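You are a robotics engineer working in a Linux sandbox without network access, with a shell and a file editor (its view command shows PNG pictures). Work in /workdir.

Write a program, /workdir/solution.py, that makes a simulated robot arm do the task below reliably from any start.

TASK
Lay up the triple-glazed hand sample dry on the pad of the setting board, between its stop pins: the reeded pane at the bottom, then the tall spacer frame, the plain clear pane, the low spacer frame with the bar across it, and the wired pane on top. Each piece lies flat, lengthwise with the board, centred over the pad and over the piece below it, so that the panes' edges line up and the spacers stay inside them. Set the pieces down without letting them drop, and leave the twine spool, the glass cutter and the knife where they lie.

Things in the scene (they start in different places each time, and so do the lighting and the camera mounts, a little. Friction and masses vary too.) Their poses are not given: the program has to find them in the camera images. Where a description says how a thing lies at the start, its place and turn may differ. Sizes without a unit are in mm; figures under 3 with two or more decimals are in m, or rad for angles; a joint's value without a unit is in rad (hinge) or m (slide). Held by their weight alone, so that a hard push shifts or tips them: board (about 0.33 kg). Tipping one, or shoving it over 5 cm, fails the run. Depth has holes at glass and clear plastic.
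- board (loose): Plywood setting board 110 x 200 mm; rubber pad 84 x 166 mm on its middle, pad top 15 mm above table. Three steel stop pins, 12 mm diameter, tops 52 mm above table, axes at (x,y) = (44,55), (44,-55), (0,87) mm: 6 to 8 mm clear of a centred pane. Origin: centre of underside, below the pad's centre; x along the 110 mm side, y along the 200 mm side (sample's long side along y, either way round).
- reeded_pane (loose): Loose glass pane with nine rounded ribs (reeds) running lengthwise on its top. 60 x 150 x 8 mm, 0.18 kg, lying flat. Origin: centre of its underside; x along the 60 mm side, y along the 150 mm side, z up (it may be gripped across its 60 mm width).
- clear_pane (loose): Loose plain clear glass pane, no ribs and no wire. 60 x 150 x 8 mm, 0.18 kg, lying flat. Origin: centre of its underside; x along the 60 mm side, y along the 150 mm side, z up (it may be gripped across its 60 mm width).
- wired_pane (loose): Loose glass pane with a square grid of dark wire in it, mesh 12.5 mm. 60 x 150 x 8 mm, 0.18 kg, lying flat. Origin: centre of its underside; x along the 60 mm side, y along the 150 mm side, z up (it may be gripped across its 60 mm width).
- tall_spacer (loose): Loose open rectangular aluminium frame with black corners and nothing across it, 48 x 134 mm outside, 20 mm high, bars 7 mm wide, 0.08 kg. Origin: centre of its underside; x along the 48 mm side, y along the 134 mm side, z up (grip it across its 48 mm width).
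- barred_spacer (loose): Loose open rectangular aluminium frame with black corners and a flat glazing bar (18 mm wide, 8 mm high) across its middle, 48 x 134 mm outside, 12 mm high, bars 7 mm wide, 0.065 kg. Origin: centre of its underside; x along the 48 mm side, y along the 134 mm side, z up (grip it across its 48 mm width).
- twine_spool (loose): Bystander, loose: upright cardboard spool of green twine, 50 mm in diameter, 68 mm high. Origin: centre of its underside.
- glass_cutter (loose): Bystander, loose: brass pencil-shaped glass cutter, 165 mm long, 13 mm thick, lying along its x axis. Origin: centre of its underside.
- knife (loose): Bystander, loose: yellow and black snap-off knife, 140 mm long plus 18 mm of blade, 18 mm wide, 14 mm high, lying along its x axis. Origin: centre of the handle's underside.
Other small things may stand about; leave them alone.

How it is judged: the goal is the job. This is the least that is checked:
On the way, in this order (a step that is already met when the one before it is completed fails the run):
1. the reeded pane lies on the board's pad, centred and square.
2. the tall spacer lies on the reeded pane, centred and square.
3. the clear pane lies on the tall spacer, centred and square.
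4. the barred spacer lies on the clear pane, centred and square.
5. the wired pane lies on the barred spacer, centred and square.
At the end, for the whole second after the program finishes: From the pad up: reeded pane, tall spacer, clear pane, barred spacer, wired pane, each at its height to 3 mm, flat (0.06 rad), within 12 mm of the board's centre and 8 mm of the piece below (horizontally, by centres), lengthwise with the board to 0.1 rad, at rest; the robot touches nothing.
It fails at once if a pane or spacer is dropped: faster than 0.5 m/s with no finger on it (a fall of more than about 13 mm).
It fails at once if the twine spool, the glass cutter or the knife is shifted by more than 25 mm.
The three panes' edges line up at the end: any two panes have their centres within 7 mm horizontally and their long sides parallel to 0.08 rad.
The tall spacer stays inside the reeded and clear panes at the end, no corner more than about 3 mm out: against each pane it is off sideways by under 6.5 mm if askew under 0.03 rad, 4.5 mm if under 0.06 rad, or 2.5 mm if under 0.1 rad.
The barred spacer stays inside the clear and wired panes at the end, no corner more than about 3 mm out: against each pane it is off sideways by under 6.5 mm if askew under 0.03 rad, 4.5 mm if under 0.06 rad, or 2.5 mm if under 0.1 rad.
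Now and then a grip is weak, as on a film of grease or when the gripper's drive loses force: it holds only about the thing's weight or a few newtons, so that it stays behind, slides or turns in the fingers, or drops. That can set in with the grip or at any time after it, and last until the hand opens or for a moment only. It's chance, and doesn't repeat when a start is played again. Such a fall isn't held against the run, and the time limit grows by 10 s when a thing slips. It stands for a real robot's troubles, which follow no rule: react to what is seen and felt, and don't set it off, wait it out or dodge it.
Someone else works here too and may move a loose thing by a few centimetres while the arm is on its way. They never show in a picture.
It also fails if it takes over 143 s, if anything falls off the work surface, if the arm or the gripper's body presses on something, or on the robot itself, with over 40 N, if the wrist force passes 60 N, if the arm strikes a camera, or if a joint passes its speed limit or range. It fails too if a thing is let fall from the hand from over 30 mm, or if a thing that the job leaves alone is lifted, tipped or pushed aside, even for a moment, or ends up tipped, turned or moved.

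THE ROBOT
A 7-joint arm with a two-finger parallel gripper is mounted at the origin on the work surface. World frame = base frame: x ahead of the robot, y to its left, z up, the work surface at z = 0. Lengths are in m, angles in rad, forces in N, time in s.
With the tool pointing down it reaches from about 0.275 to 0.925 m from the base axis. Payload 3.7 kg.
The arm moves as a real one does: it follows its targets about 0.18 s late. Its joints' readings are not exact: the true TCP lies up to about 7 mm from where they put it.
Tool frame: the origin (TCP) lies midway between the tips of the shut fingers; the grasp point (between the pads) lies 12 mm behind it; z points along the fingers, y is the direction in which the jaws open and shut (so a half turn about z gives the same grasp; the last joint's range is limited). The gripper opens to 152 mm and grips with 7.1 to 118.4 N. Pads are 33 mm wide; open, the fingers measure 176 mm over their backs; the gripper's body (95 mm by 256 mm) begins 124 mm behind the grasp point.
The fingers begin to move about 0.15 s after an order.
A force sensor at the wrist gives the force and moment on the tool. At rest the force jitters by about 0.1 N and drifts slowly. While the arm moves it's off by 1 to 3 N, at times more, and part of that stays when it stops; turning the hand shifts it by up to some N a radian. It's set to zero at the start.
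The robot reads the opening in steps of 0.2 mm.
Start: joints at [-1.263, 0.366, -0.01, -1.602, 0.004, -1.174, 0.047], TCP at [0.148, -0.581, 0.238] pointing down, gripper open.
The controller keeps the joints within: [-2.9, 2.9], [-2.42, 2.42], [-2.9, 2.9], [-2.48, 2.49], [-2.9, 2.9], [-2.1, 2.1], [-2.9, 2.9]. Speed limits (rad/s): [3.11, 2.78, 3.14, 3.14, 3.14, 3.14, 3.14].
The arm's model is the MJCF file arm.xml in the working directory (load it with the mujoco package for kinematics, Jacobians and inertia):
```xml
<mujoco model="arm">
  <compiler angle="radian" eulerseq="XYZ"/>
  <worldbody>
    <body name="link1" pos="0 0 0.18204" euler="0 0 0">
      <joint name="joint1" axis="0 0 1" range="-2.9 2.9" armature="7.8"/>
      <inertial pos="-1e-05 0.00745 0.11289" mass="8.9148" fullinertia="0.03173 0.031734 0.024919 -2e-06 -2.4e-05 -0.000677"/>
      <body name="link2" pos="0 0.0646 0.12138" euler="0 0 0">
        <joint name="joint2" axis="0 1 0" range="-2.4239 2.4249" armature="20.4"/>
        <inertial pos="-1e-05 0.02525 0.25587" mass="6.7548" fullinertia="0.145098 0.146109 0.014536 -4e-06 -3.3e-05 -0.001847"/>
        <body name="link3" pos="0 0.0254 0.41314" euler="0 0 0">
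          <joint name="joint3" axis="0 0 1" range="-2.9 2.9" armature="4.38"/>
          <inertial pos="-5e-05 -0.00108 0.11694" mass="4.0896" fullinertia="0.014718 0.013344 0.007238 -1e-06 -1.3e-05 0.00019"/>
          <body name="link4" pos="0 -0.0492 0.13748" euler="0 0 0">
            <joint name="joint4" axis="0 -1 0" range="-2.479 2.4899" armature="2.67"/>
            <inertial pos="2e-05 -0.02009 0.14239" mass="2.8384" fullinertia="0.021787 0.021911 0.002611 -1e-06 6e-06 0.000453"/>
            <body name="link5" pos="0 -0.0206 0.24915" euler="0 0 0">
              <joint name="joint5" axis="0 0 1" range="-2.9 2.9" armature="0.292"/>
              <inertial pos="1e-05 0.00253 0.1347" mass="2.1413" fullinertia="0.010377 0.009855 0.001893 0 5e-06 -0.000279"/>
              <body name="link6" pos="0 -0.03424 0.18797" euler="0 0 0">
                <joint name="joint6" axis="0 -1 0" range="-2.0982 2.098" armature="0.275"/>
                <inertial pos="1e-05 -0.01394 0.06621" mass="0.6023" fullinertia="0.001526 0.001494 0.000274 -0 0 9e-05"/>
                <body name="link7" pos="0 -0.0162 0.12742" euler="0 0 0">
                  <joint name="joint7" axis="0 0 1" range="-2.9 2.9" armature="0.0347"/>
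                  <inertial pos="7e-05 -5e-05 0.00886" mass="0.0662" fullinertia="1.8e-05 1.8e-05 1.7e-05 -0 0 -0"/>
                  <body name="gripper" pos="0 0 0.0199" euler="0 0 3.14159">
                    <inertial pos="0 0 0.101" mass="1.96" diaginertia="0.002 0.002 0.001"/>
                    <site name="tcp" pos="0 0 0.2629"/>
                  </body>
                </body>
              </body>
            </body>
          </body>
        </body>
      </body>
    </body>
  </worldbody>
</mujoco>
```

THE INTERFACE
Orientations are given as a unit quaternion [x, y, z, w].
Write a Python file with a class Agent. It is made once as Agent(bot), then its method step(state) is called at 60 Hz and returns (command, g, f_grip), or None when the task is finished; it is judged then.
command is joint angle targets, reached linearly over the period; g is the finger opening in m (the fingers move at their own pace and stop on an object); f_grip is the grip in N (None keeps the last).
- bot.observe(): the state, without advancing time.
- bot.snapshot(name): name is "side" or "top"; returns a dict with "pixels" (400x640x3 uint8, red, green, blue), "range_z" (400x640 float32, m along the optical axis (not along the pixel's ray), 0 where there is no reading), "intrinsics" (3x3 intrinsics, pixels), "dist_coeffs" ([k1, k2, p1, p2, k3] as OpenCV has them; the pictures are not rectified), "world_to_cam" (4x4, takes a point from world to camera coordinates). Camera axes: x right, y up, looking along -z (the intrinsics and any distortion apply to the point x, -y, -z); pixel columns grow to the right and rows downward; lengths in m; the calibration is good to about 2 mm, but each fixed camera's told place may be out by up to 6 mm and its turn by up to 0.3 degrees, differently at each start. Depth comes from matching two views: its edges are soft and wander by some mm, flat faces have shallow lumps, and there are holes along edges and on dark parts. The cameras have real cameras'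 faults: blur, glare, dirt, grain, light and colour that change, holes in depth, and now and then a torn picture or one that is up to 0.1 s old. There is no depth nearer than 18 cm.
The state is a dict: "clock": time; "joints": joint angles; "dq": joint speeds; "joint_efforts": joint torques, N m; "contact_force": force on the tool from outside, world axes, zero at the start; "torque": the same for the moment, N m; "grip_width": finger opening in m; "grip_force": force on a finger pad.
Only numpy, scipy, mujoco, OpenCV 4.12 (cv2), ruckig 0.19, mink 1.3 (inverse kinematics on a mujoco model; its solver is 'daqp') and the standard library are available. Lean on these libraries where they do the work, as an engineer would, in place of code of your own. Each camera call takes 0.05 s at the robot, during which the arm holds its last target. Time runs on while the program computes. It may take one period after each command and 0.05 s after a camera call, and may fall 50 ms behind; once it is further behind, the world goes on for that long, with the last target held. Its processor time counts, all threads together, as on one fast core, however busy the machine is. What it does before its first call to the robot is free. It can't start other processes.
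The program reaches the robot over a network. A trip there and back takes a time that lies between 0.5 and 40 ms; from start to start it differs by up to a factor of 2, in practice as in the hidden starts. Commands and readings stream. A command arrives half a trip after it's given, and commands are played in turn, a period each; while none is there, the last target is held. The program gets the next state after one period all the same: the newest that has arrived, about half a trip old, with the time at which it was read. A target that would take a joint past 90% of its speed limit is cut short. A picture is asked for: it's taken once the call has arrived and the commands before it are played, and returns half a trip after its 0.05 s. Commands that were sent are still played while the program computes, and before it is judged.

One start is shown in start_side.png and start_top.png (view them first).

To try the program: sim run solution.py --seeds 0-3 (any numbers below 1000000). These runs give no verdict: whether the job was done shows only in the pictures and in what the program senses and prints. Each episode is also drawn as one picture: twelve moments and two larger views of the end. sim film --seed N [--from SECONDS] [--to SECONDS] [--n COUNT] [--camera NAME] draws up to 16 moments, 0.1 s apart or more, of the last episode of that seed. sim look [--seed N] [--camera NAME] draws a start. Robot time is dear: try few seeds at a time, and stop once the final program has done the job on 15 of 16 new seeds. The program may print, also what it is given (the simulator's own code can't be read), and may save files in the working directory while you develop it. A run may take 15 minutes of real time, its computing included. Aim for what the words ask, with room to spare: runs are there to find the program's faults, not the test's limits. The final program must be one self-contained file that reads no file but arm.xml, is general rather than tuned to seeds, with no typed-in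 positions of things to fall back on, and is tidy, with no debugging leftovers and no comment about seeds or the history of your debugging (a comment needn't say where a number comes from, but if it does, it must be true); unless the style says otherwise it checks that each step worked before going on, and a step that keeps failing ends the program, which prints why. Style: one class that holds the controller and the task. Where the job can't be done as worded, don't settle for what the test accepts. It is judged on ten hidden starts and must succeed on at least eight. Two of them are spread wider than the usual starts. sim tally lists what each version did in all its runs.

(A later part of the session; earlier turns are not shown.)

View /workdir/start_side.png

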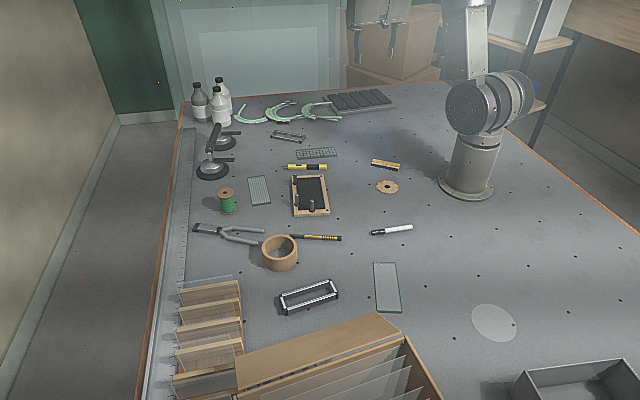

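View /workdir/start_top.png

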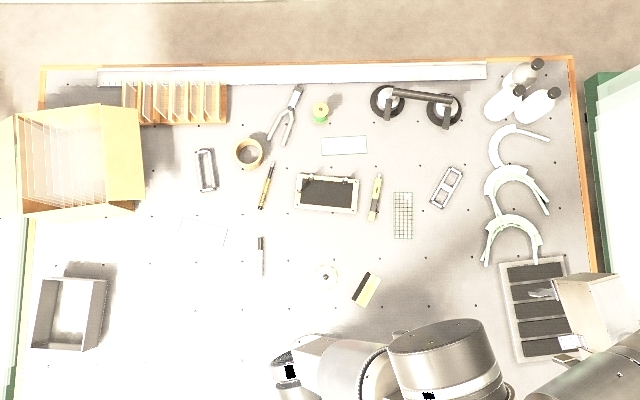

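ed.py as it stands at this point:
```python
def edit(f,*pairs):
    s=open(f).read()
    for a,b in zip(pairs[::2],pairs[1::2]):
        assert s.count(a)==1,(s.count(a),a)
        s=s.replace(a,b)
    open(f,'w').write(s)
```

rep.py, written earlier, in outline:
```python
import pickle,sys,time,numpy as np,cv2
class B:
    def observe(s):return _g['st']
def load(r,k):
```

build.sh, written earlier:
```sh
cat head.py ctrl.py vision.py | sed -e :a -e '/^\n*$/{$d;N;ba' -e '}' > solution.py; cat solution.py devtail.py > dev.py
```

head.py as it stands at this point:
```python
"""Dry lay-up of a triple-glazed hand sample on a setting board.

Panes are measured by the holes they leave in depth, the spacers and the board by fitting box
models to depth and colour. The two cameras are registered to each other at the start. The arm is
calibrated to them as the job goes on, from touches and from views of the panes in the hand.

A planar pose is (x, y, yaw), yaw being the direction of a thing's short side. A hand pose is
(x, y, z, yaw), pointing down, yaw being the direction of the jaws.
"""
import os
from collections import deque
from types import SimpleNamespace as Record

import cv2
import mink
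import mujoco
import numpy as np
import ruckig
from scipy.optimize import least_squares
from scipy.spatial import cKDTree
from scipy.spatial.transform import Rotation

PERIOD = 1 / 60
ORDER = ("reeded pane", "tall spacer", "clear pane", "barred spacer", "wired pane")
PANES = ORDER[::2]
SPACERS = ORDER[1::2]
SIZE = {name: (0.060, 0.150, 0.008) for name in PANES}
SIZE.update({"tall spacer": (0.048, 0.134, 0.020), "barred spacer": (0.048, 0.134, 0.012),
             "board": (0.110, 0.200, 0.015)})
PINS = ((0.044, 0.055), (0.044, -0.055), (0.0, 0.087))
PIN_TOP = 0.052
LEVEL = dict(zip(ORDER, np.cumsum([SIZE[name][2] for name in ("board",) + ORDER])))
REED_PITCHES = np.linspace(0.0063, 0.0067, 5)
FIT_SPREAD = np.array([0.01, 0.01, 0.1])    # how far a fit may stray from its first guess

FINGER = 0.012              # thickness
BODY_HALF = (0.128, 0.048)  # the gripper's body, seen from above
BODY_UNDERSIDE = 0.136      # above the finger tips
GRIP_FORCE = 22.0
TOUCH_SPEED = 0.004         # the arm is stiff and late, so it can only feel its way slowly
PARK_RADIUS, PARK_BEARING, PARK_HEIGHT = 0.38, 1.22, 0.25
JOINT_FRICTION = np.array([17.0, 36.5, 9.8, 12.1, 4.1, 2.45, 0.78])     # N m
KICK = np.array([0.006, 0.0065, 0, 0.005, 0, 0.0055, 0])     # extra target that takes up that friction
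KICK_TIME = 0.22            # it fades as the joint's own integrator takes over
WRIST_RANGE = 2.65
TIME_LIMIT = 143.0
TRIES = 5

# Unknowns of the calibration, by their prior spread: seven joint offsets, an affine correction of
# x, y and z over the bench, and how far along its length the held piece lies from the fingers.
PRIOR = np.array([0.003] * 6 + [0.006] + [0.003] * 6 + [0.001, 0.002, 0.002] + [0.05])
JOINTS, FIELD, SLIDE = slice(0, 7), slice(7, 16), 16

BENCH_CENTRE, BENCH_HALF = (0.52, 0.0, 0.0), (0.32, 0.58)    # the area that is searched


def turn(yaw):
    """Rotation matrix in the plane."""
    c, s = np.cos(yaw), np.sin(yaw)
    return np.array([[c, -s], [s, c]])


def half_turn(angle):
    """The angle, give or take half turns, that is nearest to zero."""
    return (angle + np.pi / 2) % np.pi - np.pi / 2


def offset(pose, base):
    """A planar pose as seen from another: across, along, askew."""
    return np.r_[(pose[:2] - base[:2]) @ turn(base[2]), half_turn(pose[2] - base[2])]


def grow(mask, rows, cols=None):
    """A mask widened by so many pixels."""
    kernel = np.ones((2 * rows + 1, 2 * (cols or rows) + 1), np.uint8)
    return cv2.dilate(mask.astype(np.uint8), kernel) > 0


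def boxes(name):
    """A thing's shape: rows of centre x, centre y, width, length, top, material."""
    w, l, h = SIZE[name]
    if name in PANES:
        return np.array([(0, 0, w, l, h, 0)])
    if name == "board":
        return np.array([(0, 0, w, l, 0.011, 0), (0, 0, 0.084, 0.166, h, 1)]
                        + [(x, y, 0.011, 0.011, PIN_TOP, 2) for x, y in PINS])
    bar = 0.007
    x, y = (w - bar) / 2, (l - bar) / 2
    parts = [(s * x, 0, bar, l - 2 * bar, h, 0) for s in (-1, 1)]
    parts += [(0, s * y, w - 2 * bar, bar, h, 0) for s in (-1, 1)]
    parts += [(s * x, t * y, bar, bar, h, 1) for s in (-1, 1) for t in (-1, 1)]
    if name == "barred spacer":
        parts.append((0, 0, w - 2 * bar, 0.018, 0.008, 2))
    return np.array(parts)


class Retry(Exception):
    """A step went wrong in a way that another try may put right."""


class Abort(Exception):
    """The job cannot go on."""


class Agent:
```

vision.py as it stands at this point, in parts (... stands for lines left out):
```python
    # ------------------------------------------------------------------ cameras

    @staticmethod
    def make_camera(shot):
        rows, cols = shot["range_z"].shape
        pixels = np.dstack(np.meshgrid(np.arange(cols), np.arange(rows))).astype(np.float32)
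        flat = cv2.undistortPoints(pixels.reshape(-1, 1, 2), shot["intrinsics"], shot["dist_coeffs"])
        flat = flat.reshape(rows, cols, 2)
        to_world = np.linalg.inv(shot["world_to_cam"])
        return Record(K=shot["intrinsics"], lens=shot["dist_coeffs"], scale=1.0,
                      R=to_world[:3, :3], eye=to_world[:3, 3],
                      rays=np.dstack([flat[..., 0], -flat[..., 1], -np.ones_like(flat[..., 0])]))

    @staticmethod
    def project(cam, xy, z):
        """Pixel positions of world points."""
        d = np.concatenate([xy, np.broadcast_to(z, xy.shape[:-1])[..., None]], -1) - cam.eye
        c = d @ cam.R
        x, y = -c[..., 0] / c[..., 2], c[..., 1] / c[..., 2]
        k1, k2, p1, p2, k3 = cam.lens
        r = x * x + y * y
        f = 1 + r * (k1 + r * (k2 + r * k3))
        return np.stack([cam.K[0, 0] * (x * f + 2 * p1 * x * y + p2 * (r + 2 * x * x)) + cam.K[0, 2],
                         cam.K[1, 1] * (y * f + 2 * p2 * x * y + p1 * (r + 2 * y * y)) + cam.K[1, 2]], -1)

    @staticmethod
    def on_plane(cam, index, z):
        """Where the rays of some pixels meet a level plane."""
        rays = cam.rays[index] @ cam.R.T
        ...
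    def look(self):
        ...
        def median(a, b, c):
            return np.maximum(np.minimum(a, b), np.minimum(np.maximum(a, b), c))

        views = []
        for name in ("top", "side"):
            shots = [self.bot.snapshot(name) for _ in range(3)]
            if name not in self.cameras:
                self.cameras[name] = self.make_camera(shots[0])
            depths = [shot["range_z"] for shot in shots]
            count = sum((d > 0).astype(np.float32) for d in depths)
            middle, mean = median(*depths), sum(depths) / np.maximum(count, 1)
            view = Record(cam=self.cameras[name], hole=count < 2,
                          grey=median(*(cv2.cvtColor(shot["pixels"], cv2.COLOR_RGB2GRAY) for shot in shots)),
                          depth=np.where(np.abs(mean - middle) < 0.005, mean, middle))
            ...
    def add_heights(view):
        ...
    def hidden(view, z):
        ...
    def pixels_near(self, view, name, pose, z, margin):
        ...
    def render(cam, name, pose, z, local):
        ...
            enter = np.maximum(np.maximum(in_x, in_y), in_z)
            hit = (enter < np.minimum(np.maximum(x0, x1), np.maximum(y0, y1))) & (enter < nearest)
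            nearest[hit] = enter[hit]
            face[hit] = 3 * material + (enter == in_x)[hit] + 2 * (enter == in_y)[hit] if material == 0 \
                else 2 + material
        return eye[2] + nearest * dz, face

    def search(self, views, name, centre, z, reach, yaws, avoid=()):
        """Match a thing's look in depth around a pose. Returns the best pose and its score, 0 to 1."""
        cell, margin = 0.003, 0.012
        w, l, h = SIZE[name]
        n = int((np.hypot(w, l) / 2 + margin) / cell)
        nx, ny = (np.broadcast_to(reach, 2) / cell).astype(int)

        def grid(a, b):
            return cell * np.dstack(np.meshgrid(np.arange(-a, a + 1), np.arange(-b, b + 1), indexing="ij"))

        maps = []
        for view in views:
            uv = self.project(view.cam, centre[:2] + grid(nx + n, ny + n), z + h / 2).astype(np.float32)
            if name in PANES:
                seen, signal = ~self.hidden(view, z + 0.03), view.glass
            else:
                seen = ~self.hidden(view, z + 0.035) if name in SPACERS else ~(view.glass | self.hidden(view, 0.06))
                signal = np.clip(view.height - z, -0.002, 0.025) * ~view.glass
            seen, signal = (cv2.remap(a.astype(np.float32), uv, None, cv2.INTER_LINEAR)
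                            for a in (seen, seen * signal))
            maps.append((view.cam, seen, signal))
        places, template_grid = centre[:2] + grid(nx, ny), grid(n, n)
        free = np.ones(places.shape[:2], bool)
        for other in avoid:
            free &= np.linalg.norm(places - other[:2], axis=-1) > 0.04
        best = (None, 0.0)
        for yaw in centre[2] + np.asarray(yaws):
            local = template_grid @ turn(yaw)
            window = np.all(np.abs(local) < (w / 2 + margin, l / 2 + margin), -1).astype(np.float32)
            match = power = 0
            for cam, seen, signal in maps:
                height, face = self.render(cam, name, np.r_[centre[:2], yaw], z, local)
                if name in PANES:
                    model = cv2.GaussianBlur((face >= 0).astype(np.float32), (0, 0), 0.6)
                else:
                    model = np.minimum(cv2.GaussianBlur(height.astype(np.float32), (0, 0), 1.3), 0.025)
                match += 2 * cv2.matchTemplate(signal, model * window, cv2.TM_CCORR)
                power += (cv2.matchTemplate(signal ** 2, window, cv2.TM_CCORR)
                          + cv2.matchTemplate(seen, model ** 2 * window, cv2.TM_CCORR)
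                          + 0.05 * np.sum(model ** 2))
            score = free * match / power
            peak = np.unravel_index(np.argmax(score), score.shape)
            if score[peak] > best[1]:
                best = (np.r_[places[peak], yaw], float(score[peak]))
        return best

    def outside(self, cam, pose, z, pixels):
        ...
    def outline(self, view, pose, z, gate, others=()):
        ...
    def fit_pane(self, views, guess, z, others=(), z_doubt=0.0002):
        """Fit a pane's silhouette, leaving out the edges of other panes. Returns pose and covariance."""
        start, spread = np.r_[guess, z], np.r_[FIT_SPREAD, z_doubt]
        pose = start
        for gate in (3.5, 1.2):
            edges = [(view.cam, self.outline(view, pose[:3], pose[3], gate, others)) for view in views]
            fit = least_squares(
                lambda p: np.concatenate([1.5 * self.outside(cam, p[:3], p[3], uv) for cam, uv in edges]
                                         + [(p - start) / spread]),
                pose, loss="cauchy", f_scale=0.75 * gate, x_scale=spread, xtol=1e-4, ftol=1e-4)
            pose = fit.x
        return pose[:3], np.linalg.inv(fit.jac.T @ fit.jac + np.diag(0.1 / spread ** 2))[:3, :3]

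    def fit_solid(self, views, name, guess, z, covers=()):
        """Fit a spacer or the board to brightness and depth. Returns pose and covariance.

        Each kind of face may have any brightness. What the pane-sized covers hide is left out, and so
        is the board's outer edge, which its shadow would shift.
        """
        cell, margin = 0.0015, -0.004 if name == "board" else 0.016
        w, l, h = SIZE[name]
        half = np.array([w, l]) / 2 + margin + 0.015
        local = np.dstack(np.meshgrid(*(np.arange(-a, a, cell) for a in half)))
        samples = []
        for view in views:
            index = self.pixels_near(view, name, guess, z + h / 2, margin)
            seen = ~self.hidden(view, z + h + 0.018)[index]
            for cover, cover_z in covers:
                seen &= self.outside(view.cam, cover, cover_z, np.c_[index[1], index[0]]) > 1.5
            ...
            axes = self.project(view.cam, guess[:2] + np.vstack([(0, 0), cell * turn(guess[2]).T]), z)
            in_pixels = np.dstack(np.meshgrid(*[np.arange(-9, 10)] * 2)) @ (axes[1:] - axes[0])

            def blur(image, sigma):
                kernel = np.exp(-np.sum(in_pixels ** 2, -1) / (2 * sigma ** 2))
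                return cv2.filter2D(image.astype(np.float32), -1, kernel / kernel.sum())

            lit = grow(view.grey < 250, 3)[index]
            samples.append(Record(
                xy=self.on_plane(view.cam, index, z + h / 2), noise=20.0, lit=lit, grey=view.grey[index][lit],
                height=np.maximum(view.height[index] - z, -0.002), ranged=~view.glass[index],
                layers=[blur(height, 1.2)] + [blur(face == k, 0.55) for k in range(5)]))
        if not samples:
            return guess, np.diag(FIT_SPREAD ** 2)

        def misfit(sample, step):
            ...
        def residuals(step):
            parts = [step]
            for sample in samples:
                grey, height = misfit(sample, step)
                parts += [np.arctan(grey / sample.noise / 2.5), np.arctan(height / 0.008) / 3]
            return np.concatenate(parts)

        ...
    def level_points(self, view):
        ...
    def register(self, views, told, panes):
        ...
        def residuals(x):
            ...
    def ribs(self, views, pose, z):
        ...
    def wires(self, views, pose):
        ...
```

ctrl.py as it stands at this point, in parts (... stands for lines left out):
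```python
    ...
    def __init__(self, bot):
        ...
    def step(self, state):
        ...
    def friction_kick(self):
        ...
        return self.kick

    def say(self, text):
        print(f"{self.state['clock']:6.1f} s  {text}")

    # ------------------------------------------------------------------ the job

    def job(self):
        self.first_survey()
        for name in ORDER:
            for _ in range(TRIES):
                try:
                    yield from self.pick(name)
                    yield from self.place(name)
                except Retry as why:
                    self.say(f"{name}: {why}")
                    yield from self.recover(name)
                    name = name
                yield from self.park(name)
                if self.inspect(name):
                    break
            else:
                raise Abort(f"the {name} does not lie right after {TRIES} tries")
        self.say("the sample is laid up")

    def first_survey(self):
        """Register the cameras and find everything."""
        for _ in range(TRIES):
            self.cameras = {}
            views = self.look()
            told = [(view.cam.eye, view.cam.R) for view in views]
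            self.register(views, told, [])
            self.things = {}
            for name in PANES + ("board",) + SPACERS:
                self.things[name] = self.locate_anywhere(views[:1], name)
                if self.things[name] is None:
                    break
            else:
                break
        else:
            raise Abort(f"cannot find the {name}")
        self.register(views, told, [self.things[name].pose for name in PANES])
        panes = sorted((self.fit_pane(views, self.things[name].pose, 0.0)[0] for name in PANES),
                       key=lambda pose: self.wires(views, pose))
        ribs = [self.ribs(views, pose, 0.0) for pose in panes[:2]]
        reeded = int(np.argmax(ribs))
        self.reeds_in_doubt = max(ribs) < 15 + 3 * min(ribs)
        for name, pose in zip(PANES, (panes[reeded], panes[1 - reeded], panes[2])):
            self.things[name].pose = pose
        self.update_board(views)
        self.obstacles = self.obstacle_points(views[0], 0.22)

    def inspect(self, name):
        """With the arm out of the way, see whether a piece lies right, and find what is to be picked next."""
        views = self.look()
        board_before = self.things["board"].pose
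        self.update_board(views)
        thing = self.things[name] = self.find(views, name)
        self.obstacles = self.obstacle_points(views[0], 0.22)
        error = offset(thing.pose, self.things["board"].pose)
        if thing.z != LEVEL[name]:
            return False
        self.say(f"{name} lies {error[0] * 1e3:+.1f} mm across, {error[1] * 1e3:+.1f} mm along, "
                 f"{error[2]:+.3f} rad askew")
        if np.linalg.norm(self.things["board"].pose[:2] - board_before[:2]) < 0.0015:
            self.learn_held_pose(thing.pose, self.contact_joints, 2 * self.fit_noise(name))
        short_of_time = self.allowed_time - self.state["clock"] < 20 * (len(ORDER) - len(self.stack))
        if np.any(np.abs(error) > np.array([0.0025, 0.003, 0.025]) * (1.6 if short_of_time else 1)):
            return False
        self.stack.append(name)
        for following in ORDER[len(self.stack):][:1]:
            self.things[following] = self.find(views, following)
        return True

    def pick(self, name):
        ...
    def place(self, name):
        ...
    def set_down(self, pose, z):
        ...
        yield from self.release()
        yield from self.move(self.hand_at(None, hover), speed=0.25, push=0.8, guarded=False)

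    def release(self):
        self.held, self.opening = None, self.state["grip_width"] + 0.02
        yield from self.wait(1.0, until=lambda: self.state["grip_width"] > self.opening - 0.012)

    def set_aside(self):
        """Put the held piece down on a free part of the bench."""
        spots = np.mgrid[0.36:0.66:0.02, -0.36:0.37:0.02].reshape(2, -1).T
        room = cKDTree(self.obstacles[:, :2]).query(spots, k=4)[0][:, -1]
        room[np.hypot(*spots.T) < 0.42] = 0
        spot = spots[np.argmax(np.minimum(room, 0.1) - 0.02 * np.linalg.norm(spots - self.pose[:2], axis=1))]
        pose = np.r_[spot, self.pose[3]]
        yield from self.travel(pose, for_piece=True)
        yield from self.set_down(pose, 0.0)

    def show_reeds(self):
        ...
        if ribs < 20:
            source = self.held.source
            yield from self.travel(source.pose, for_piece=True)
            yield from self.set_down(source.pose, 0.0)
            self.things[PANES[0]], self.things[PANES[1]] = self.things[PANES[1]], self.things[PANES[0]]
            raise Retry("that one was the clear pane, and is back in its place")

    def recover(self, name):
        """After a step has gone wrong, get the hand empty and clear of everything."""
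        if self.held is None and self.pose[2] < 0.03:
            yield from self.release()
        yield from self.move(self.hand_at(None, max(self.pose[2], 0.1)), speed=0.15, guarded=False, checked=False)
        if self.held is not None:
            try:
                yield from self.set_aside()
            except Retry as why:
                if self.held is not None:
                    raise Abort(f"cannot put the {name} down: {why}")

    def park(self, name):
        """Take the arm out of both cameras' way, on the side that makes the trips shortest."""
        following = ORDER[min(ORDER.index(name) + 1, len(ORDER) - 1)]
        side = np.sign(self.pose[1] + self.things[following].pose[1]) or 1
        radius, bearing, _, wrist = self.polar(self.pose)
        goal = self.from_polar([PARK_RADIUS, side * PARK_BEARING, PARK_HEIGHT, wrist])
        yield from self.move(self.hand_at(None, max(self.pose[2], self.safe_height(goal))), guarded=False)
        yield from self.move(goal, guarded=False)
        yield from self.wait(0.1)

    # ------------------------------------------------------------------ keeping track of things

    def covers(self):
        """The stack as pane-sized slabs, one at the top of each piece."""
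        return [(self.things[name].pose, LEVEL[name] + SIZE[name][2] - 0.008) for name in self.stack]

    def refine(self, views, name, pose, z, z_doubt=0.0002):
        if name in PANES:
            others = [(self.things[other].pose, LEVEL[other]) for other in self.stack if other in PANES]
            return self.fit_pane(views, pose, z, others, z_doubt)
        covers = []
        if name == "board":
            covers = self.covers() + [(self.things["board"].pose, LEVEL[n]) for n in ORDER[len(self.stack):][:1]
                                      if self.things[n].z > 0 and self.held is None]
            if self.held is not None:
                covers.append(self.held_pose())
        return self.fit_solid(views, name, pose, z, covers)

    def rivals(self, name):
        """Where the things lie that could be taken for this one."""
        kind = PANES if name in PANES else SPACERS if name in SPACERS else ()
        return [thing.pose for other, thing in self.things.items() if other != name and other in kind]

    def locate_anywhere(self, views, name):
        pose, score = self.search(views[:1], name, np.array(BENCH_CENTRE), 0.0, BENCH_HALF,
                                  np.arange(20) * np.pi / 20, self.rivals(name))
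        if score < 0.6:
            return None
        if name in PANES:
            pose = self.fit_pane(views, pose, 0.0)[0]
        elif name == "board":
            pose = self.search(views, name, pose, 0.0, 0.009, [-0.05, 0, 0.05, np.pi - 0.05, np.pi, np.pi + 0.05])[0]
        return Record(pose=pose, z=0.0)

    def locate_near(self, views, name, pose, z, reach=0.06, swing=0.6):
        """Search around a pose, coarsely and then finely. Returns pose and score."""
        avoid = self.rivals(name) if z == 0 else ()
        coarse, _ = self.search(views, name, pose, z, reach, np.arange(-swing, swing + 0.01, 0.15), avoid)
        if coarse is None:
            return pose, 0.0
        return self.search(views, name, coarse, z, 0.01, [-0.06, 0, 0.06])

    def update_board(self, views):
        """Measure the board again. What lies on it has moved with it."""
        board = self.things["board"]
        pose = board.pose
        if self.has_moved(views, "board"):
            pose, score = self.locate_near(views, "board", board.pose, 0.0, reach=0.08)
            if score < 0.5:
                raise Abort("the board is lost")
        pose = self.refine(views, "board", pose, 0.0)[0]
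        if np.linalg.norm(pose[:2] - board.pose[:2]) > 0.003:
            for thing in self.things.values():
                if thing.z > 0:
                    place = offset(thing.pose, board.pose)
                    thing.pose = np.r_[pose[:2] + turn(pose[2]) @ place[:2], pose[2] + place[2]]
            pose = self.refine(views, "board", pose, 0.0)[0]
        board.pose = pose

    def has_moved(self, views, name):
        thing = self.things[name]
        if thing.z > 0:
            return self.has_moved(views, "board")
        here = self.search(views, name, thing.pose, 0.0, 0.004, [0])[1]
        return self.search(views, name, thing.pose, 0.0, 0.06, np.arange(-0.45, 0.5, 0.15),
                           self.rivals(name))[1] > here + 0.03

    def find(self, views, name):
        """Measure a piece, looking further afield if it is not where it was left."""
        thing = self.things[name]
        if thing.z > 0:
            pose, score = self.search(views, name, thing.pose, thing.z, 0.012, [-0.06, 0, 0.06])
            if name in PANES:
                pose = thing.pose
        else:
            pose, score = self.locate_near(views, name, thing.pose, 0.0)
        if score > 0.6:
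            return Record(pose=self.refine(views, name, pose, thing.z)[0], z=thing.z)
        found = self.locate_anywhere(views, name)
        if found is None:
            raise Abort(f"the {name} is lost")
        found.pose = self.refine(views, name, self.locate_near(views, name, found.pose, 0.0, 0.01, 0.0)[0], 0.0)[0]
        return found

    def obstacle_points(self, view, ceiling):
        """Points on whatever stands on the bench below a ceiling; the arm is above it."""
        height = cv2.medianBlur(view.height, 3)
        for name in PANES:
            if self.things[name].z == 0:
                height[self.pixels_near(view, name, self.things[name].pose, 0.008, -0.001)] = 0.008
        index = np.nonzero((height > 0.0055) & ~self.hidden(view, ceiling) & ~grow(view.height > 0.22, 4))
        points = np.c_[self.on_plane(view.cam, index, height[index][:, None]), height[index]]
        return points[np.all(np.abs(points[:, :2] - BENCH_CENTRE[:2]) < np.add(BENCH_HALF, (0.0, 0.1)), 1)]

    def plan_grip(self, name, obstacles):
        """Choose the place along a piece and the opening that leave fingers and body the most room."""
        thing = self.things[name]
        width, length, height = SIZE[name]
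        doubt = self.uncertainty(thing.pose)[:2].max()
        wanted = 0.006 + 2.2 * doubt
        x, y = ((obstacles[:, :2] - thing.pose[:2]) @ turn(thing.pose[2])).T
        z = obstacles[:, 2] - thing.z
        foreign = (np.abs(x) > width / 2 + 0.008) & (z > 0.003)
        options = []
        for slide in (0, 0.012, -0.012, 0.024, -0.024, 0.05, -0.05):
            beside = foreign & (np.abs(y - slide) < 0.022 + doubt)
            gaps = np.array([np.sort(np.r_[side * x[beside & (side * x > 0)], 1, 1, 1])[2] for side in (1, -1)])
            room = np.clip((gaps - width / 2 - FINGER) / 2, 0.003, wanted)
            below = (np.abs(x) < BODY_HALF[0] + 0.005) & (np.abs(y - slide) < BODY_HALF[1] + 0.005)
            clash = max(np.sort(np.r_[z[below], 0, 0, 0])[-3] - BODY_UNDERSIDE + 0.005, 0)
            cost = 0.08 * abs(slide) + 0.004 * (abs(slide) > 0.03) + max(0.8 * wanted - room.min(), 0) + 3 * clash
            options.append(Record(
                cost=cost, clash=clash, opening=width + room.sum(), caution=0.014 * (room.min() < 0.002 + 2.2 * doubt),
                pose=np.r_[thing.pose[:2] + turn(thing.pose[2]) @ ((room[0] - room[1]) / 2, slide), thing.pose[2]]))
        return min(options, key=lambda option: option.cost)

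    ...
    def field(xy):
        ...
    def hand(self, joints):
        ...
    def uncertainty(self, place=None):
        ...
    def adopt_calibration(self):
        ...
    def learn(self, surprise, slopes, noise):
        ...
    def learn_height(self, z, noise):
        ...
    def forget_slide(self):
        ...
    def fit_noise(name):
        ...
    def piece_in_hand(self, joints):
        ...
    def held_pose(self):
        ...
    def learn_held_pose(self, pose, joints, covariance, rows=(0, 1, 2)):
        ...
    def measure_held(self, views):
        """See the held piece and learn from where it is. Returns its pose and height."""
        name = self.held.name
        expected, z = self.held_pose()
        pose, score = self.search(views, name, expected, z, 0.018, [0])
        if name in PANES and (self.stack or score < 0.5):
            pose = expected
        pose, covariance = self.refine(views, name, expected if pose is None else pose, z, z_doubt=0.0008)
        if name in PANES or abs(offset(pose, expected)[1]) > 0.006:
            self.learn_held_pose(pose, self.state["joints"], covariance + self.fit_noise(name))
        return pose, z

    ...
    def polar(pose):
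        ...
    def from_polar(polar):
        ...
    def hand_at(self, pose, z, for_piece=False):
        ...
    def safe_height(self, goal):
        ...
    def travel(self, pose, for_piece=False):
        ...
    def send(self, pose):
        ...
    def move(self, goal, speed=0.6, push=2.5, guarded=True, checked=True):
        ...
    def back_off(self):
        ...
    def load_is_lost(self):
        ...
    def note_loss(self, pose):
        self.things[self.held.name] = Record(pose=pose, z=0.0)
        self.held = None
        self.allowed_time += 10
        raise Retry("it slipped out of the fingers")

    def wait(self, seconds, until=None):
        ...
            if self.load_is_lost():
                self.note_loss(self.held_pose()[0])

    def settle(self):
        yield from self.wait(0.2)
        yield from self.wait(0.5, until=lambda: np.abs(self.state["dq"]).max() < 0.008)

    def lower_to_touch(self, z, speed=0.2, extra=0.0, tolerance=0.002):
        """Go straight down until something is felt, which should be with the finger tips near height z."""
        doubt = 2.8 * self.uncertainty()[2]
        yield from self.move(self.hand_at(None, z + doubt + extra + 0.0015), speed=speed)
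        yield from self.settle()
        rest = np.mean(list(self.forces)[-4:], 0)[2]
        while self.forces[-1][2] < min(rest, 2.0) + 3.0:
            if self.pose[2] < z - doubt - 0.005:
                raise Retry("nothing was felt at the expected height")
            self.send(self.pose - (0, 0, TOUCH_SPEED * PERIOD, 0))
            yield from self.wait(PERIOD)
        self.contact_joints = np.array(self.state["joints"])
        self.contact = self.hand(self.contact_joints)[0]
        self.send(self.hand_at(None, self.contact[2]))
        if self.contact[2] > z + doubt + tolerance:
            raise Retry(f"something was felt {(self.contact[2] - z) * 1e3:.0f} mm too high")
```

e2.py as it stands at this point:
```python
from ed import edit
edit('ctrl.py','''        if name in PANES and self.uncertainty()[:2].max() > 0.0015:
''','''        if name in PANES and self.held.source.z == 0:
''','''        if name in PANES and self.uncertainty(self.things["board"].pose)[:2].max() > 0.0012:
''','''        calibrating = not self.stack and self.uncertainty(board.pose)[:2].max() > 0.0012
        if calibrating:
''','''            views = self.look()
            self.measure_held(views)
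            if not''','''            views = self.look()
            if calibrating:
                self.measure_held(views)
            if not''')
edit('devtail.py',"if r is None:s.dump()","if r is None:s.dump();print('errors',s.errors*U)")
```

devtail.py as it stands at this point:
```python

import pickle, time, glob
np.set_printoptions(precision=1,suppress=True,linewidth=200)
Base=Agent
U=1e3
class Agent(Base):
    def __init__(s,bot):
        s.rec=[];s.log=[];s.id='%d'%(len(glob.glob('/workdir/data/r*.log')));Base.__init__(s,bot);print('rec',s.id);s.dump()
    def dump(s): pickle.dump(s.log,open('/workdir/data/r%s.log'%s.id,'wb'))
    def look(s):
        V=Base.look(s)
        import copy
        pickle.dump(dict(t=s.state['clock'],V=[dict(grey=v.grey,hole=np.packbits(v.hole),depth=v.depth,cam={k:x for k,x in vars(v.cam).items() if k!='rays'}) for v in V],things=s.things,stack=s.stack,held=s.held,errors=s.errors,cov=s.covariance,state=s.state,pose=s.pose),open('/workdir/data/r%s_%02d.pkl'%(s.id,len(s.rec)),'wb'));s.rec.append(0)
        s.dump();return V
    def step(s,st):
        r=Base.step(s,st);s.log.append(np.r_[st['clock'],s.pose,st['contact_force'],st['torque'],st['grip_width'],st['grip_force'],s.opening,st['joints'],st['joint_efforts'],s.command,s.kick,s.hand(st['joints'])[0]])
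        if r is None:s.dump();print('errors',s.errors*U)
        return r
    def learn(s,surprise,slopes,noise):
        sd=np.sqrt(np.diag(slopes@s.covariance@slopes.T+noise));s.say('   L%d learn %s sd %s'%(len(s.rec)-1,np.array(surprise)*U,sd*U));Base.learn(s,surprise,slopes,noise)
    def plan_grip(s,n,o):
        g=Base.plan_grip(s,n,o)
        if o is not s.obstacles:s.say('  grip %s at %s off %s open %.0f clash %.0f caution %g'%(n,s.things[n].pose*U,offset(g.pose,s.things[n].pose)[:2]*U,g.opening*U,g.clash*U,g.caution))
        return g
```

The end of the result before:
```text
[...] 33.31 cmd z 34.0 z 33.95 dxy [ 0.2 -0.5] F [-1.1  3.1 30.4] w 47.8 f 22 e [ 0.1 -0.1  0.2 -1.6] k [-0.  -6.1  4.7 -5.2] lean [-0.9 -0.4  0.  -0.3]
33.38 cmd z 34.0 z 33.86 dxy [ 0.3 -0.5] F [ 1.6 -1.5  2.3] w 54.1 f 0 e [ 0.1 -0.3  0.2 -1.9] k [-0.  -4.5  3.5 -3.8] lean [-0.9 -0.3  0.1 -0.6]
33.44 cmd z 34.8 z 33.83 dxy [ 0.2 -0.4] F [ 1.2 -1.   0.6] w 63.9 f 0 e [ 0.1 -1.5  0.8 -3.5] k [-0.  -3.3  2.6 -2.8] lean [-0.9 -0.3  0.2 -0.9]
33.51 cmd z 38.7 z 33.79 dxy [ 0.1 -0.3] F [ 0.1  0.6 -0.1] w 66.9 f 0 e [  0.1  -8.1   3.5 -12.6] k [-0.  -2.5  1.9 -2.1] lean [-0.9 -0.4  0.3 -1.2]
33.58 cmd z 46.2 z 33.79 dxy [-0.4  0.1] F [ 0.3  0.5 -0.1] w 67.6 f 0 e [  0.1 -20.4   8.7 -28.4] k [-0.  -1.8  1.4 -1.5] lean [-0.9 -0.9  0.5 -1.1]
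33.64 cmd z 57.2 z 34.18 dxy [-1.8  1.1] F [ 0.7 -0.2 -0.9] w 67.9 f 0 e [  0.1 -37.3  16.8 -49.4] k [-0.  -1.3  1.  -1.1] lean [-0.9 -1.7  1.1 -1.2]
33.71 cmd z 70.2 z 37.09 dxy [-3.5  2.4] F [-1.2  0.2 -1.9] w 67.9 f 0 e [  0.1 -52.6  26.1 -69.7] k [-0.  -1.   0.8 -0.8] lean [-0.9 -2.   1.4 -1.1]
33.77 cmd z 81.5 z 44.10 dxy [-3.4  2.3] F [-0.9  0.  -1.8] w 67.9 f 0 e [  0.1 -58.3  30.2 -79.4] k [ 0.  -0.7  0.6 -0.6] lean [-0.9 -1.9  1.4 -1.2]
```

```bash
cd /workdir; cat > e3.py <<'E'
from ed import edit
import re
def swap(f,start,end,new):
    s=open(f).read();a=s.index(start);b=s.index(end,a) if end else len(s);open(f,'w').write(s[:a]+new+s[b:])
edit('head.py','KICK = np.array([0.006, 0.0065, 0, 0.005, 0, 0.0055, 0])','KICK = np.array([0.0065, 0.007, 0, 0.006, 0, 0.0045, 0])','GRIP_FORCE = 22.0','GRIP_FORCE = 18.0',
'TRIES = 5\n','''TRIES = 5
TOLERANCE = np.array([0.003, 0.0035, 0.03])     # a piece further off the pad's centre is set down again
''')
# ---- vision
edit('vision.py','''hole=count < 2,''','''hole=count < 1,''',
'''depth=np.where(np.abs(mean - middle) < 0.005, mean, middle))''','''depth=np.where((np.abs(mean - middle) < 0.005) | (count < 2), mean, middle))''',
'''    def search(self, views, name, centre, z, reach, yaws, avoid=()):
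        """Match a thing's look in depth around a pose. Returns the best pose and its score, 0 to 1."""
        cell, margin = 0.003, 0.012
''','''    @staticmethod
    def relief(view, name, z):
        """How far each pixel stands above a thing's underside. Over glass a spacer has sharp edges."""
        if name in SPACERS and z == LEVEL[name]:
            return SIZE[name][2] * (~view.hole & (view.height > z - 0.002))
        return np.clip(view.height - z, -0.002, 0.025) * ~view.glass

    def search(self, views, name, centre, z, reach, yaws):
        """Match a thing's look in depth around a pose. Returns the best pose and its score, 0 to 1."""
        cell, margin = 0.003, 0.015 if name in PANES else 0.012
''',
'''            if name in PANES:
                seen, signal = ~self.hidden(view, z + 0.03), view.glass
            else:
                seen = ~self.hidden(view, z + 0.035) if name in SPACERS else ~(view.glass | self.hidden(view, 0.06))
                signal = np.clip(view.height - z, -0.002, 0.025) * ~view.glass
''','''            seen, signal = ~self.hidden(view, z + 0.06 if name == "board" else z + 0.035), view.glass
            if name == "board":
                seen &= ~view.glass
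            if name in PANES:
                for other in self.others(name):
                    index = self.pixels_near(view, name, other.pose, other.z + 0.004, 0.02)
                    seen[index] &= self.outside(view.cam, other.pose, other.z, np.c_[index[1], index[0]]) > 0.8
            else:
                signal = self.relief(view, name, z)
''',
'''        for other in avoid:
            free &= np.linalg.norm(places - other[:2], axis=-1) > 0.04
        best = (None, 0.0)
''','''        for other in self.others(name):
            if abs(other.z - z) < 0.005:
                free &= np.linalg.norm(places - other.pose[:2], axis=-1) > 0.04
        best = (centre, 0.0)
''',
'''                if name in PANES:
                    model = cv2.GaussianBlur((face >= 0).astype(np.float32), (0, 0), 0.6)
''','''                if name in PANES or z == LEVEL.get(name):
                    model = cv2.GaussianBlur((face >= 0).astype(np.float32), (0, 0), 0.6) * (1 if name in PANES else h)
''',
'''            lit = grow(view.grey < 250, 3)[index]
''','''            lit = grow(view.grey < 250, 3)[index] & (not on_glass)
''',
'''                height=np.maximum(view.height[index] - z, -0.002), ranged=~view.glass[index],
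                layers=[blur(height, 1.2)] + [blur(face == k, 0.55) for k in range(5)]))
''','''                height=self.relief(view, name, z)[index], ranged=~view.glass[index] | on_glass,
                layers=[h * blur(face >= 0, 0.6) if on_glass else blur(height, 1.2)]
                + [blur(face == k, 0.55) for k in range(5)]))
''',
'''        half = np.array([w, l]) / 2 + margin + 0.015
''','''        on_glass = z == LEVEL.get(name)
        half = np.array([w, l]) / 2 + margin + 0.015
''',
'''np.arctan(height / 0.008) / 3]''','''height / h if on_glass else np.arctan(height / 0.008) / 3]''',
'''        start, spread = np.r_[guess, z], np.r_[FIT_SPREAD, z_doubt]
        pose = start
''','''        start, spread = np.r_[guess, z], np.r_[FIT_SPREAD, z_doubt]

        def misfit(cam, p, uv):
            """Stray holes can only add to a silhouette, so points far outside it count for little."""
            distance = self.outside(cam, p[:3], p[3], uv)
            return 1.5 * np.where(distance > 0, SOFT * np.arctan(distance / SOFT), distance)

        pose = start
''','''[1.5 * self.outside(cam, p[:3], p[3], uv) for cam, uv in edges]
                                         + [(p''','''[misfit(cam, p, uv) for cam, uv in edges] + [(p''',
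'''        return pose[:3], np.linalg.inv(fit.jac.T @ fit.jac + np.diag(0.1 / spread ** 2))[:3, :3]''','''        return pose[:3], np.linalg.inv(fit.jac.T @ fit.jac + np.diag(0.1 / spread ** 2))[:3, :3]''')
edit('head.py','TRIES = 5\n','TRIES = 5\nSOFT = 0.6\n')
# ---- task
swap('ctrl.py','    def job(self):','    def first_survey','''    def job(self):
        self.first_survey()
        tries = dict.fromkeys(ORDER, 0)
        while len(self.stack) < len(ORDER):
            name = ORDER[len(self.stack)]
            tries[name] += 1
            if tries[name] > TRIES:
                raise Abort(f"the {name} does not lie right after {TRIES} tries")
            try:
                yield from self.pick(name)
                yield from self.place(name)
                placed = True
            except Retry as why:
                self.say(f"{name}: {why}")
                yield from self.recover(name)
                placed = False
            yield from self.park(name, placed)
            self.inspect(name, placed)
        self.say("the sample is laid up")

''')
swap('ctrl.py','    def inspect(self','    def set_aside','''    def inspect(self, name, placed):
        """With the arm out of the way, see what lies right on the stack, and find what is to be picked next."""
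        views = self.look()
        board_before = self.things["board"].pose
        self.update_board(views)
        self.things[name] = self.find(views, name)
        if self.lies_right(name):
            self.stack.append(name)
        elif self.stack and self.things[name].z != LEVEL[name] and self.things[name].fell:
            below = self.stack.pop()
            self.things[below] = self.find(views, below)
            if self.lies_right(below, allowance=1.5) or self.things[name].z > 0:
                self.stack.append(below)
        if placed and self.things[name].z == LEVEL[name] \\
                and np.linalg.norm(self.things["board"].pose[:2] - board_before[:2]) < 0.0015:
            noise = self.fit_noise(name) * (2 if name == ORDER[0] else 6 if name in PANES else 1)
            self.learn_held_pose(self.things[name].pose, self.contact_joints, noise)
        if name in self.stack[:len(ORDER) - 1]:
            following = ORDER[len(self.stack)]
            self.things[following] = self.find(views, following)
        self.obstacles = self.obstacle_points(views[0], 0.22)

    def lies_right(self, name, allowance=1.0):
        thing = self.things[name]
        if thing.z != LEVEL[name]:
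            return False
        error = offset(thing.pose, self.things["board"].pose)
        self.say(f"{name} lies {error[0] * 1e3:+.1f} mm across, {error[1] * 1e3:+.1f} mm along, "
                 f"{error[2]:+.3f} rad askew")
        if self.allowed_time - self.state["clock"] < 15 * (len(ORDER) - len(self.stack)):
            allowance = 1.5
        return np.all(np.abs(error) < allowance * TOLERANCE)

    def pick(self, name):
        thing = self.things[name]
        width, _, height = SIZE[name]
        grip = self.plan_grip(name, self.obstacles)
        self.opening = grip.opening
        yield from self.travel(grip.pose)
        hover = self.pose[2]
        views = self.look()
        if self.has_moved(views, name):
            raise Retry("it has been moved")
        grip = self.plan_grip(name, np.vstack([self.obstacles, self.obstacle_points(views[0], hover - 0.01)]))
        self.opening = grip.opening
        yield from self.move(self.hand_at(grip.pose, hover))

        flat = thing.z in (0, LEVEL[name])
        tips = thing.z + (0.0018 if name in PANES else 0.4 * height)
        doubt = 2.8 * self.uncertainty()[2]
        if not flat:
            felt = yield from self.lower(thing.z + height + 0.015, max(thing.z - 0.015, 0.002))
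            tips = self.pose[2] + 0.0015 * felt
            yield from self.hop(tips)
        elif thing.z == 0 and (grip.tight or doubt > 0.0028):
            felt = yield from self.lower(doubt + 0.001 + 0.014 * grip.tight, -doubt - 0.005)
            if not felt or self.contact_height > doubt + 0.001:
                raise Retry("the fingers did not find the bench beside it")
            self.learn_height(0.0, 0.0003)
            yield from self.hop(tips)
        elif (yield from self.lower(tips + 0.0005, tips, speed=0.1 if thing.z else 0.2)):
            self.covariance[BENCH_HEIGHT, BENCH_HEIGHT] += 0.002 ** 2
            raise Retry("the fingers landed on something")

        self.opening = width - 0.015
        yield from self.wait(1.5, until=lambda: self.state["grip_force"] > 0.5 * GRIP_FORCE
                             and self.state["grip_width"] < width + 0.003)
        yield from self.wait(0.15)
        if abs(self.state["grip_width"] - width) > (0.003 if flat else 0.009):
            raise Retry(f"the jaws stopped at {self.state['grip_width'] * 1e3:.1f} mm")
        tips = self.hand(self.state["joints"])[0][2]
        self.held = Record(name=name, lift=tips - thing.z * flat, width=self.state["grip_width"], source=thing)
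        self.forget_slide()
        self.learn_held_pose(thing.pose, self.state["joints"], self.fit_noise(name), rows=[1])
        yield from self.move(self.hand_at(None, hover), speed=0.2, push=0.15 if thing.z else 0.6, guarded=False)
        if not flat or abs(grip.slide) > 0.03:
            raise Retry("it could not be gripped square at its middle, and is set aside first")

    def place(self, name):
        board = self.things["board"]
        if name in PANES and self.held.source.z == 0:
            yield from self.settle()
            self.measure_held(self.look())
        if self.reeds_in_doubt:
            yield from self.show_reeds()
        calibrating = not self.stack and self.uncertainty(board.pose)[:2].max() > 0.0012
        if calibrating:
            yield from self.travel(board.pose + (0, 0, np.pi / 2))
            self.measure_held(self.look())
        for _ in range(TRIES):
            yield from self.travel(board.pose, for_piece=True)
            views = self.look()
            if calibrating:
                self.measure_held(views)
            if not self.has_moved(views, "board"):
                break
            self.say("the board has been moved")
            self.update_board(views)
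        else:
            raise Abort("the board does not stay where it is")
        yield from self.set_down(board.pose, LEVEL[name])

    def set_down(self, pose, z):
        """Lower the held piece until it rests at height z, let go and rise."""
        held, hover = self.held, self.pose[2]
        yield from self.move(self.hand_at(pose, hover, for_piece=True))
        tips, doubt = z + held.lift, 0.001 + 2.5 * self.uncertainty()[2]
        felt = yield from self.lower(tips + doubt, z - doubt, speed=0.1)
        if felt and z > 0 and self.contact_height > tips + doubt + 0.007:
            raise Retry(f"it met something {(self.contact_height - tips) * 1e3:.0f} mm too high")
        if felt and abs(self.contact_height - tips) < doubt:
            self.learn_height(tips, 0.0006)
        if felt and self.state["grip_force"] > GRIP_FORCE + 1:
            # The finger tips are down too, and would drag what they stand on as they open.
            yield from self.hop(self.pose[2] + 0.001)
        self.things[held.name] = self.thing(pose.copy(), z)
        yield from self.release()
        yield from self.move(self.hand_at(None, hover), speed=0.25, push=0.8, guarded=False)

    def release(self):
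        self.held, self.opening = None, max(self.opening, self.state["grip_width"] + 0.02)
        yield from self.wait(1.0, until=lambda: self.state["grip_width"] > self.opening - 0.012)

''')
swap('ctrl.py','    def recover(self','    def refine','''    def recover(self, name):
        """After a step has gone wrong, get the hand empty and clear of everything."""
        if self.held is None and self.state["grip_force"] > 0.5 * GRIP_FORCE and self.pose[2] < 0.07:
            yield from self.release()
        yield from self.move(self.hand_at(None, max(self.pose[2], 0.085)), speed=0.15, push=0.6,
                             guarded=False, checked=False)
        if self.held is not None:
            try:
                yield from self.set_aside()
            except Retry as why:
                self.say(f"{name}: {why}")
                if self.held is not None:
                    raise Abort(f"cannot put the {name} down")

    def park(self, name, placed):
        """Take the arm out of both cameras' way, on the side that makes the trips shortest."""
        following = ORDER[min(ORDER.index(name) + placed, len(ORDER) - 1)]
        side = np.sign(self.pose[1] + self.things[following].pose[1]) or 1
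        goal = self.from_polar([PARK_RADIUS, side * PARK_BEARING, PARK_HEIGHT, self.polar(self.pose)[3]])
        yield from self.move(self.hand_at(None, max(self.pose[2], self.safe_height(goal))), guarded=False)
        yield from self.move(goal, guarded=False)
        yield from self.wait(0.1)

    # ------------------------------------------------------------------ keeping track of things

    @staticmethod
    def thing(pose, z=0.0, fell=False):
        """Where a thing lies: its planar pose, the height of its underside, and whether it fell there."""
        return Record(pose=pose, z=z, fell=fell)

    def others(self, name):
        """The things of the same kind, which could be taken for this one."""
        kind = PANES if name in PANES else SPACERS if name in SPACERS else ()
        return [thing for other, thing in self.things.items() if other != name and other in kind]

''')
swap('ctrl.py','    def refine(self','    def update_board','''    def refine(self, views, name, pose, z, z_doubt=0.0002):
        if name in PANES:
            return self.fit_pane(views, pose, z, [(other.pose, other.z) for other in self.others(name)], z_doubt)
        covers = []
        if name == "board":
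            covers = [(thing.pose, thing.z + SIZE[other][2] - 0.008)
                      for other, thing in self.things.items() if thing.z > 0]
            if self.held is not None:
                covers.append(self.held_pose())
        return self.fit_solid(views, name, pose, z, covers)

    def locate(self, views, name, pose, z, reach, swing):
        """Search from above around a pose, then finely with both cameras. Returns pose and score."""
        pose = self.search(views[:1], name, pose, z, reach, np.arange(-swing, swing + 0.01, 0.15))[0]
        flips = (0, np.pi) if name == "board" else (0,)
        return self.search(views, name, pose, z, 0.012, np.add.outer(flips, (-0.06, 0, 0.06)).ravel())

''')
swap('ctrl.py','    def find(self','    def obstacle_points','''    def find(self, views, name):
        """Measure a piece. If it is not where it was left, look all over the bench and on top of things."""
        thing = self.things[name]
        z, score = thing.z, 0.0
        if not thing.fell:
            pose, score = self.locate(views, name, thing.pose, z, *((0.06, 0.6) if z == 0 else (0.009, 0.0)))
            if z == LEVEL[name] and score < self.search(views, name, thing.pose, z, 0.001, [0])[1] + 0.03:
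                pose = thing.pose
        if score < GOOD_MATCH:
            board = self.things["board"].pose
            options = [(*self.locate(views, name, np.array(BENCH_CENTRE), 0.0, BENCH_HALF, 1.5), 0.0)]
            if name == ORDER[len(self.stack)]:
                options.append((*self.locate(views, name, board, LEVEL[name], 0.02, 0.3), LEVEL[name]))
            pose, score, z = max(options, key=lambda option: option[1])
            if score < GOOD_MATCH + 0.1:
                options += [(*self.locate(views, name, thing.pose, z, 0.15, 1.5), z) for z in PROPPED_HEIGHTS]
                pose, score, z = max(options, key=lambda option: option[1] - 0.04 * (option[2] in PROPPED_HEIGHTS))
            if score < GOOD_MATCH:
                raise Abort(f"the {name} is lost")
        return self.thing(self.refine(views, name, pose, z)[0], z, thing.fell)

''')
edit('head.py','TRIES = 5\n','TRIES = 5\nGOOD_MATCH = 0.7\nPROPPED_HEIGHTS = (0.006, 0.012, 0.019, 0.027, 0.035, 0.045)     # tried for a piece that fell on something\n',
'JOINTS, FIELD, SLIDE = slice(0, 7), slice(7, 16), 16','JOINTS, FIELD, BENCH_HEIGHT, SLIDE = slice(0, 7), slice(7, 16), 13, 16')
edit('ctrl.py','''                self.things[name] = self.locate_anywhere(views[:1], name)
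                if self.things[name] is None:
                    break
''','''                pose, score = self.locate(views[:1], name, np.array(BENCH_CENTRE), 0.0, BENCH_HALF, 1.5)
                if score < GOOD_MATCH:
                    break
                self.things[name] = self.thing(self.fit_pane(views[:1], pose, 0.0)[0] if name in PANES else pose)
''',
'''self.locate_near(views, "board", board.pose, 0.0, reach=0.08)''','''self.search(views, "board", board.pose, 0.0, 0.08, np.arange(-0.6, 0.61, 0.06))''',
'''        return self.search(views, name, thing.pose, 0.0, 0.06, np.arange(-0.45, 0.5, 0.15),
                           self.rivals(name))[1] > here + 0.03''','''        return self.search(views, name, thing.pose, 0.0, 0.06, np.arange(-0.45, 0.5, 0.15))[1] > here + 0.03''',
'''        if thing.z > 0:
            return self.has_moved(views, "board")''','''        if thing.z > 0:
            return thing.z == LEVEL[name] and self.has_moved(views, "board")''',
'''                if thing.z > 0:
                    place''','''                if thing.z in LEVEL.values():
                    place''',
'''caution=0.014 * (room.min() < 0.002 + 2.2 * doubt),''','''slide=slide, tight=room.min() < 0.001 + 2.2 * doubt,''',
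'''Record(pose=pose, z=0.0)
        self.held = None''','''self.thing(pose, fell=True)
        self.held = None''',
'''        pose, score = self.search(views, name, expected, z, 0.018, [0])
        if name in PANES and (self.stack or score < 0.5):
            pose = expected
        pose, covariance = self.refine(views, name, expected if pose is None else pose, z, z_doubt=0.0008)
        if name in PANES or abs(offset(pose, expected)[1]) > 0.006:
            self.learn_held_pose(''','''        pose, score = self.search(views, name, expected, z, 0.018, [0])
        if score > GOOD_MATCH:
            pose, covariance = self.refine(views, name, pose, z, z_doubt=0.0008)
            self.learn_held_pose(''','"""See the held piece and','"""See the held pane and')
swap('ctrl.py','    def lower_to_touch',None,'''    def lower(self, creep_from, floor, speed=0.2):
        """Go straight down, easing off to a creep without stopping. Returns whether something was felt."""
        rate = 0.0
        at_rest = np.mean(self.forces, 0)[2]
        end = None
        while end is None or self.state["clock"] < end:
            wanted = max((self.pose[2] - creep_from) / 0.2, 0) + TOUCH_SPEED
            rate = min(rate + 0.8 * PERIOD, speed, wanted)
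            if self.pose[2] > floor:
                self.send(self.hand_at(None, max(self.pose[2] - rate * PERIOD, floor)))
            elif end is None:
                end = self.state["clock"] + 0.25
            yield from self.wait(PERIOD)
            lately = np.median([force[2] for force in self.forces])
            felt = self.forces[-1][2] > min(lately, at_rest + 3) + 5.5 + 20 * rate
            self.contact_joints = np.array(self.state["joints"])
            if felt:
                self.contact_height = self.hand(self.contact_joints)[0][2]
                self.send(self.hand_at(None, self.contact_height))
                yield from self.wait(0.05)
                return True
        return False

    def hop(self, z):
        """Come to a height just above a touch. The joints stick too much to make so small a step directly."""
        yield from self.move(self.hand_at(None, z + 0.008), push=0.4, guarded=False)
        yield from self.wait(0.1)
        yield from self.move(self.hand_at(None, z), push=0.15, guarded=False)
        yield from self.wait(0.9, until=lambda: self.time_still > 0.3
                             and abs(self.hand(self.state["joints"])[0][2] - z) < 0.0006)

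''')
edit('devtail.py',"s.id='%d'%(len(glob.glob('/workdir/data/r*.log')))","s.id='%d'%(time.time_ns()//1000%9000+1000)","caution %g'","tight %d'","g.caution","g.tight",
"        if r is None:s.dump();","        if np.linalg.norm(st['contact_force'])>25 and len(s.log)%3==0:pickle.dump(s.log[-200:],open('/workdir/data/r%sf.log'%s.id,'wb'))\n        if r is None:s.dump();",
"    def plan_grip",'''    def find(s,V,n):
        s.best=[];t=Base.find(s,V,n)
        if len(s.best)>1 or s.best[0][1]<.8:s.say('  find L%d %s z %.3f %s'%(len(s.rec)-1,n,t.z,s.best))
        return t
    def locate(s,V,n,p,z,*a):
        r=Base.locate(s,V,n,p,z,*a);s.best=getattr(s,'best',[])+[(round(float(z),3),round(r[1],2))];return r
    def plan_grip''')
E
python e3.py; sh build.sh; cat > ev.py <<'E'
from rep import *
import glob,__main__,rep
S={}
for f in sorted(glob.glob('data/r%s_*.pkl'%sys.argv[1])):
    d=pickle.load(open(f,'rb'))
    if not d['things'] or d['pose'][2]<.24 or len(d['stack'])>4:continue
    n=ORDER[len(d['stack'])]
    if d['things'][n].z!=LEVEL[n]:continue
    r,k=f[6:-4].split('_');a,V=load(r,int(k));p=a.things[n].pose;row=[]
    for soft in ((9,.6,.35) if n in PANES else (1,)):
        rep.SOFT=soft;row.append(offset(a.refine(V,n,p,LEVEL[n])[0],p)*U)
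    sc=a.locate(V,n,p,LEVEL[n],.009,0)[1];nxt=ORDER[min(len(a.stack)+1,4)]
    a.stack=a.stack+[n];ab=a.locate(V,nxt,p,LEVEL[nxt],.02,.3)[1]
    S.setdefault(n,[]).append((r+':'+k,sc,ab,row))
for n,L in S.items():
    print(n)
    for r,sc,ab,row in L:print('  ',r,'%.2f next absent %.2f'%(sc,ab),*row)
E
python ev.py '[45789]'
```

```text
reeded pane
   4:05 0.95 next absent 0.25 [ 1.5  0.5 -1.8] [ 1.4  0.6 -1.4] [ 1.4  0.6 -1.2]
   5:05 0.96 next absent 0.22 [0.8 0.3 1. ] [0.9 0.3 0.8] [0.9 0.3 0.7]
   7:05 0.95 next absent 0.27 [ 0.9 -2.2  0.6] [ 0.9 -2.   2.6] [ 1.  -1.9  3.9]
   8:07 0.95 next absent 0.32 [ -1.5  -2.5 -11.2] [ -1.5  -2.3 -10.5] [ -1.5  -2.3 -10.1]
   9:07 0.96 next absent 0.24 [1.1 0.5 1.8] [1.2 0.6 1.6] [1.2 0.6 1.4]
tall spacer
   4:08 0.90 next absent 0.18 [1.  0.5 4.8]
   5:08 0.90 next absent 0.05 [ 0.5 -0.6  9.2]
   7:10 0.89 next absent 0.45 [ 1.1 -1.5  3.1]
   8:10 0.91 next absent 0.12 [-0.2 -2.8  0.7]
   9:10 0.90 next absent 0.06 [ 0.  -0.3 -7.9]
clear pane
   4:11 0.84 next absent 0.00 [ 0.1  0.9 -2.5] [-0.2  0.5 -2.4] [-0.4  0.4 -2. ]
   5:12 0.77 next absent 0.00 [0.9 0.5 2.2] [0.9 0.4 1. ] [0.9 0.4 0.4]
   7:14 0.85 next absent 0.00 [  3.1   1.2 -13.8] [  3.3   1.9 -16.4] [ 2.   2.4 10.8]
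   7:17 0.86 next absent 0.00 [-2.3 -2.3  5.1] [-2.4 -1.   0.8] [-2.2 -0.7 -0.1]
   8:14 0.86 next absent 0.01 [  1.    1.5 -10.2] [ 0.5  1.2 -7.1] [ 0.3  1.5 -6.5]
   9:14 0.83 next absent 0.00 [ 0.5  1.  -0.5] [ 0.4  0.7 -2. ] [ 0.4  0.6 -2.5]
barred spacer
   4:14 0.92 next absent 0.17 [-0.4 -1.8  4. ]
   5:17 0.91 next absent 0.09 [ 0.7  1.3 -4.7]
   7:20 0.88 next absent 0.35 [-0.1 -0.8  0.1]
   8:19 0.90 next absent 0.42 [-0.1 -1.1  1.3]
   9:17 0.90 next absent 0.35 [ 6.4  0.1 -5.8]
   9:20 0.92 next absent 0.36 [0.1 0.5 1.9]
wired pane
   4:17 0.75 next absent 0.75 [ 0.3  1.6 -1.9] [ 0.   1.5 -1.3] [-0.2  1.3 -1.9]
   5:21 0.82 next absent 0.82 [ 1.6  1.8 -6.7] [ 1.2  1.1 -8. ] [ 1.2  1.1 -8.2]
   8:23 0.87 next absent 0.87 [ -2.   -1.2 -25.2] [-1.3 -0.9 -9.9] [ -0.8  -0.5 -12.9]
   8:26 0.87 next absent 0.87 [ 0.1 -0.2 64.1] [-0.9  0.2 42. ] [-0.6  0.6 29.8]
   8:29 0.86 next absent 0.84 [ -0.6   1.8 -41.8] [  0.4   2.  -40. ] [  0.5   2.2 -39.2]
   8:32 0.86 next absent 0.86 [-3.2 -0.3 15.8] [-3.   0.  12.1] [-1.6  0.3  5.1]
   8:35 0.87 next absent 0.87 [-1.2 -0.5 32. ] [-1.3 -0.1 34.9] [0.1 0.3 9.5]
   9:24 0.79 next absent 0.79 [ 0.4  0.8 -3. ] [ 0.2  0.3 -3.1] [ 0.1  0.3 -3.3]
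```

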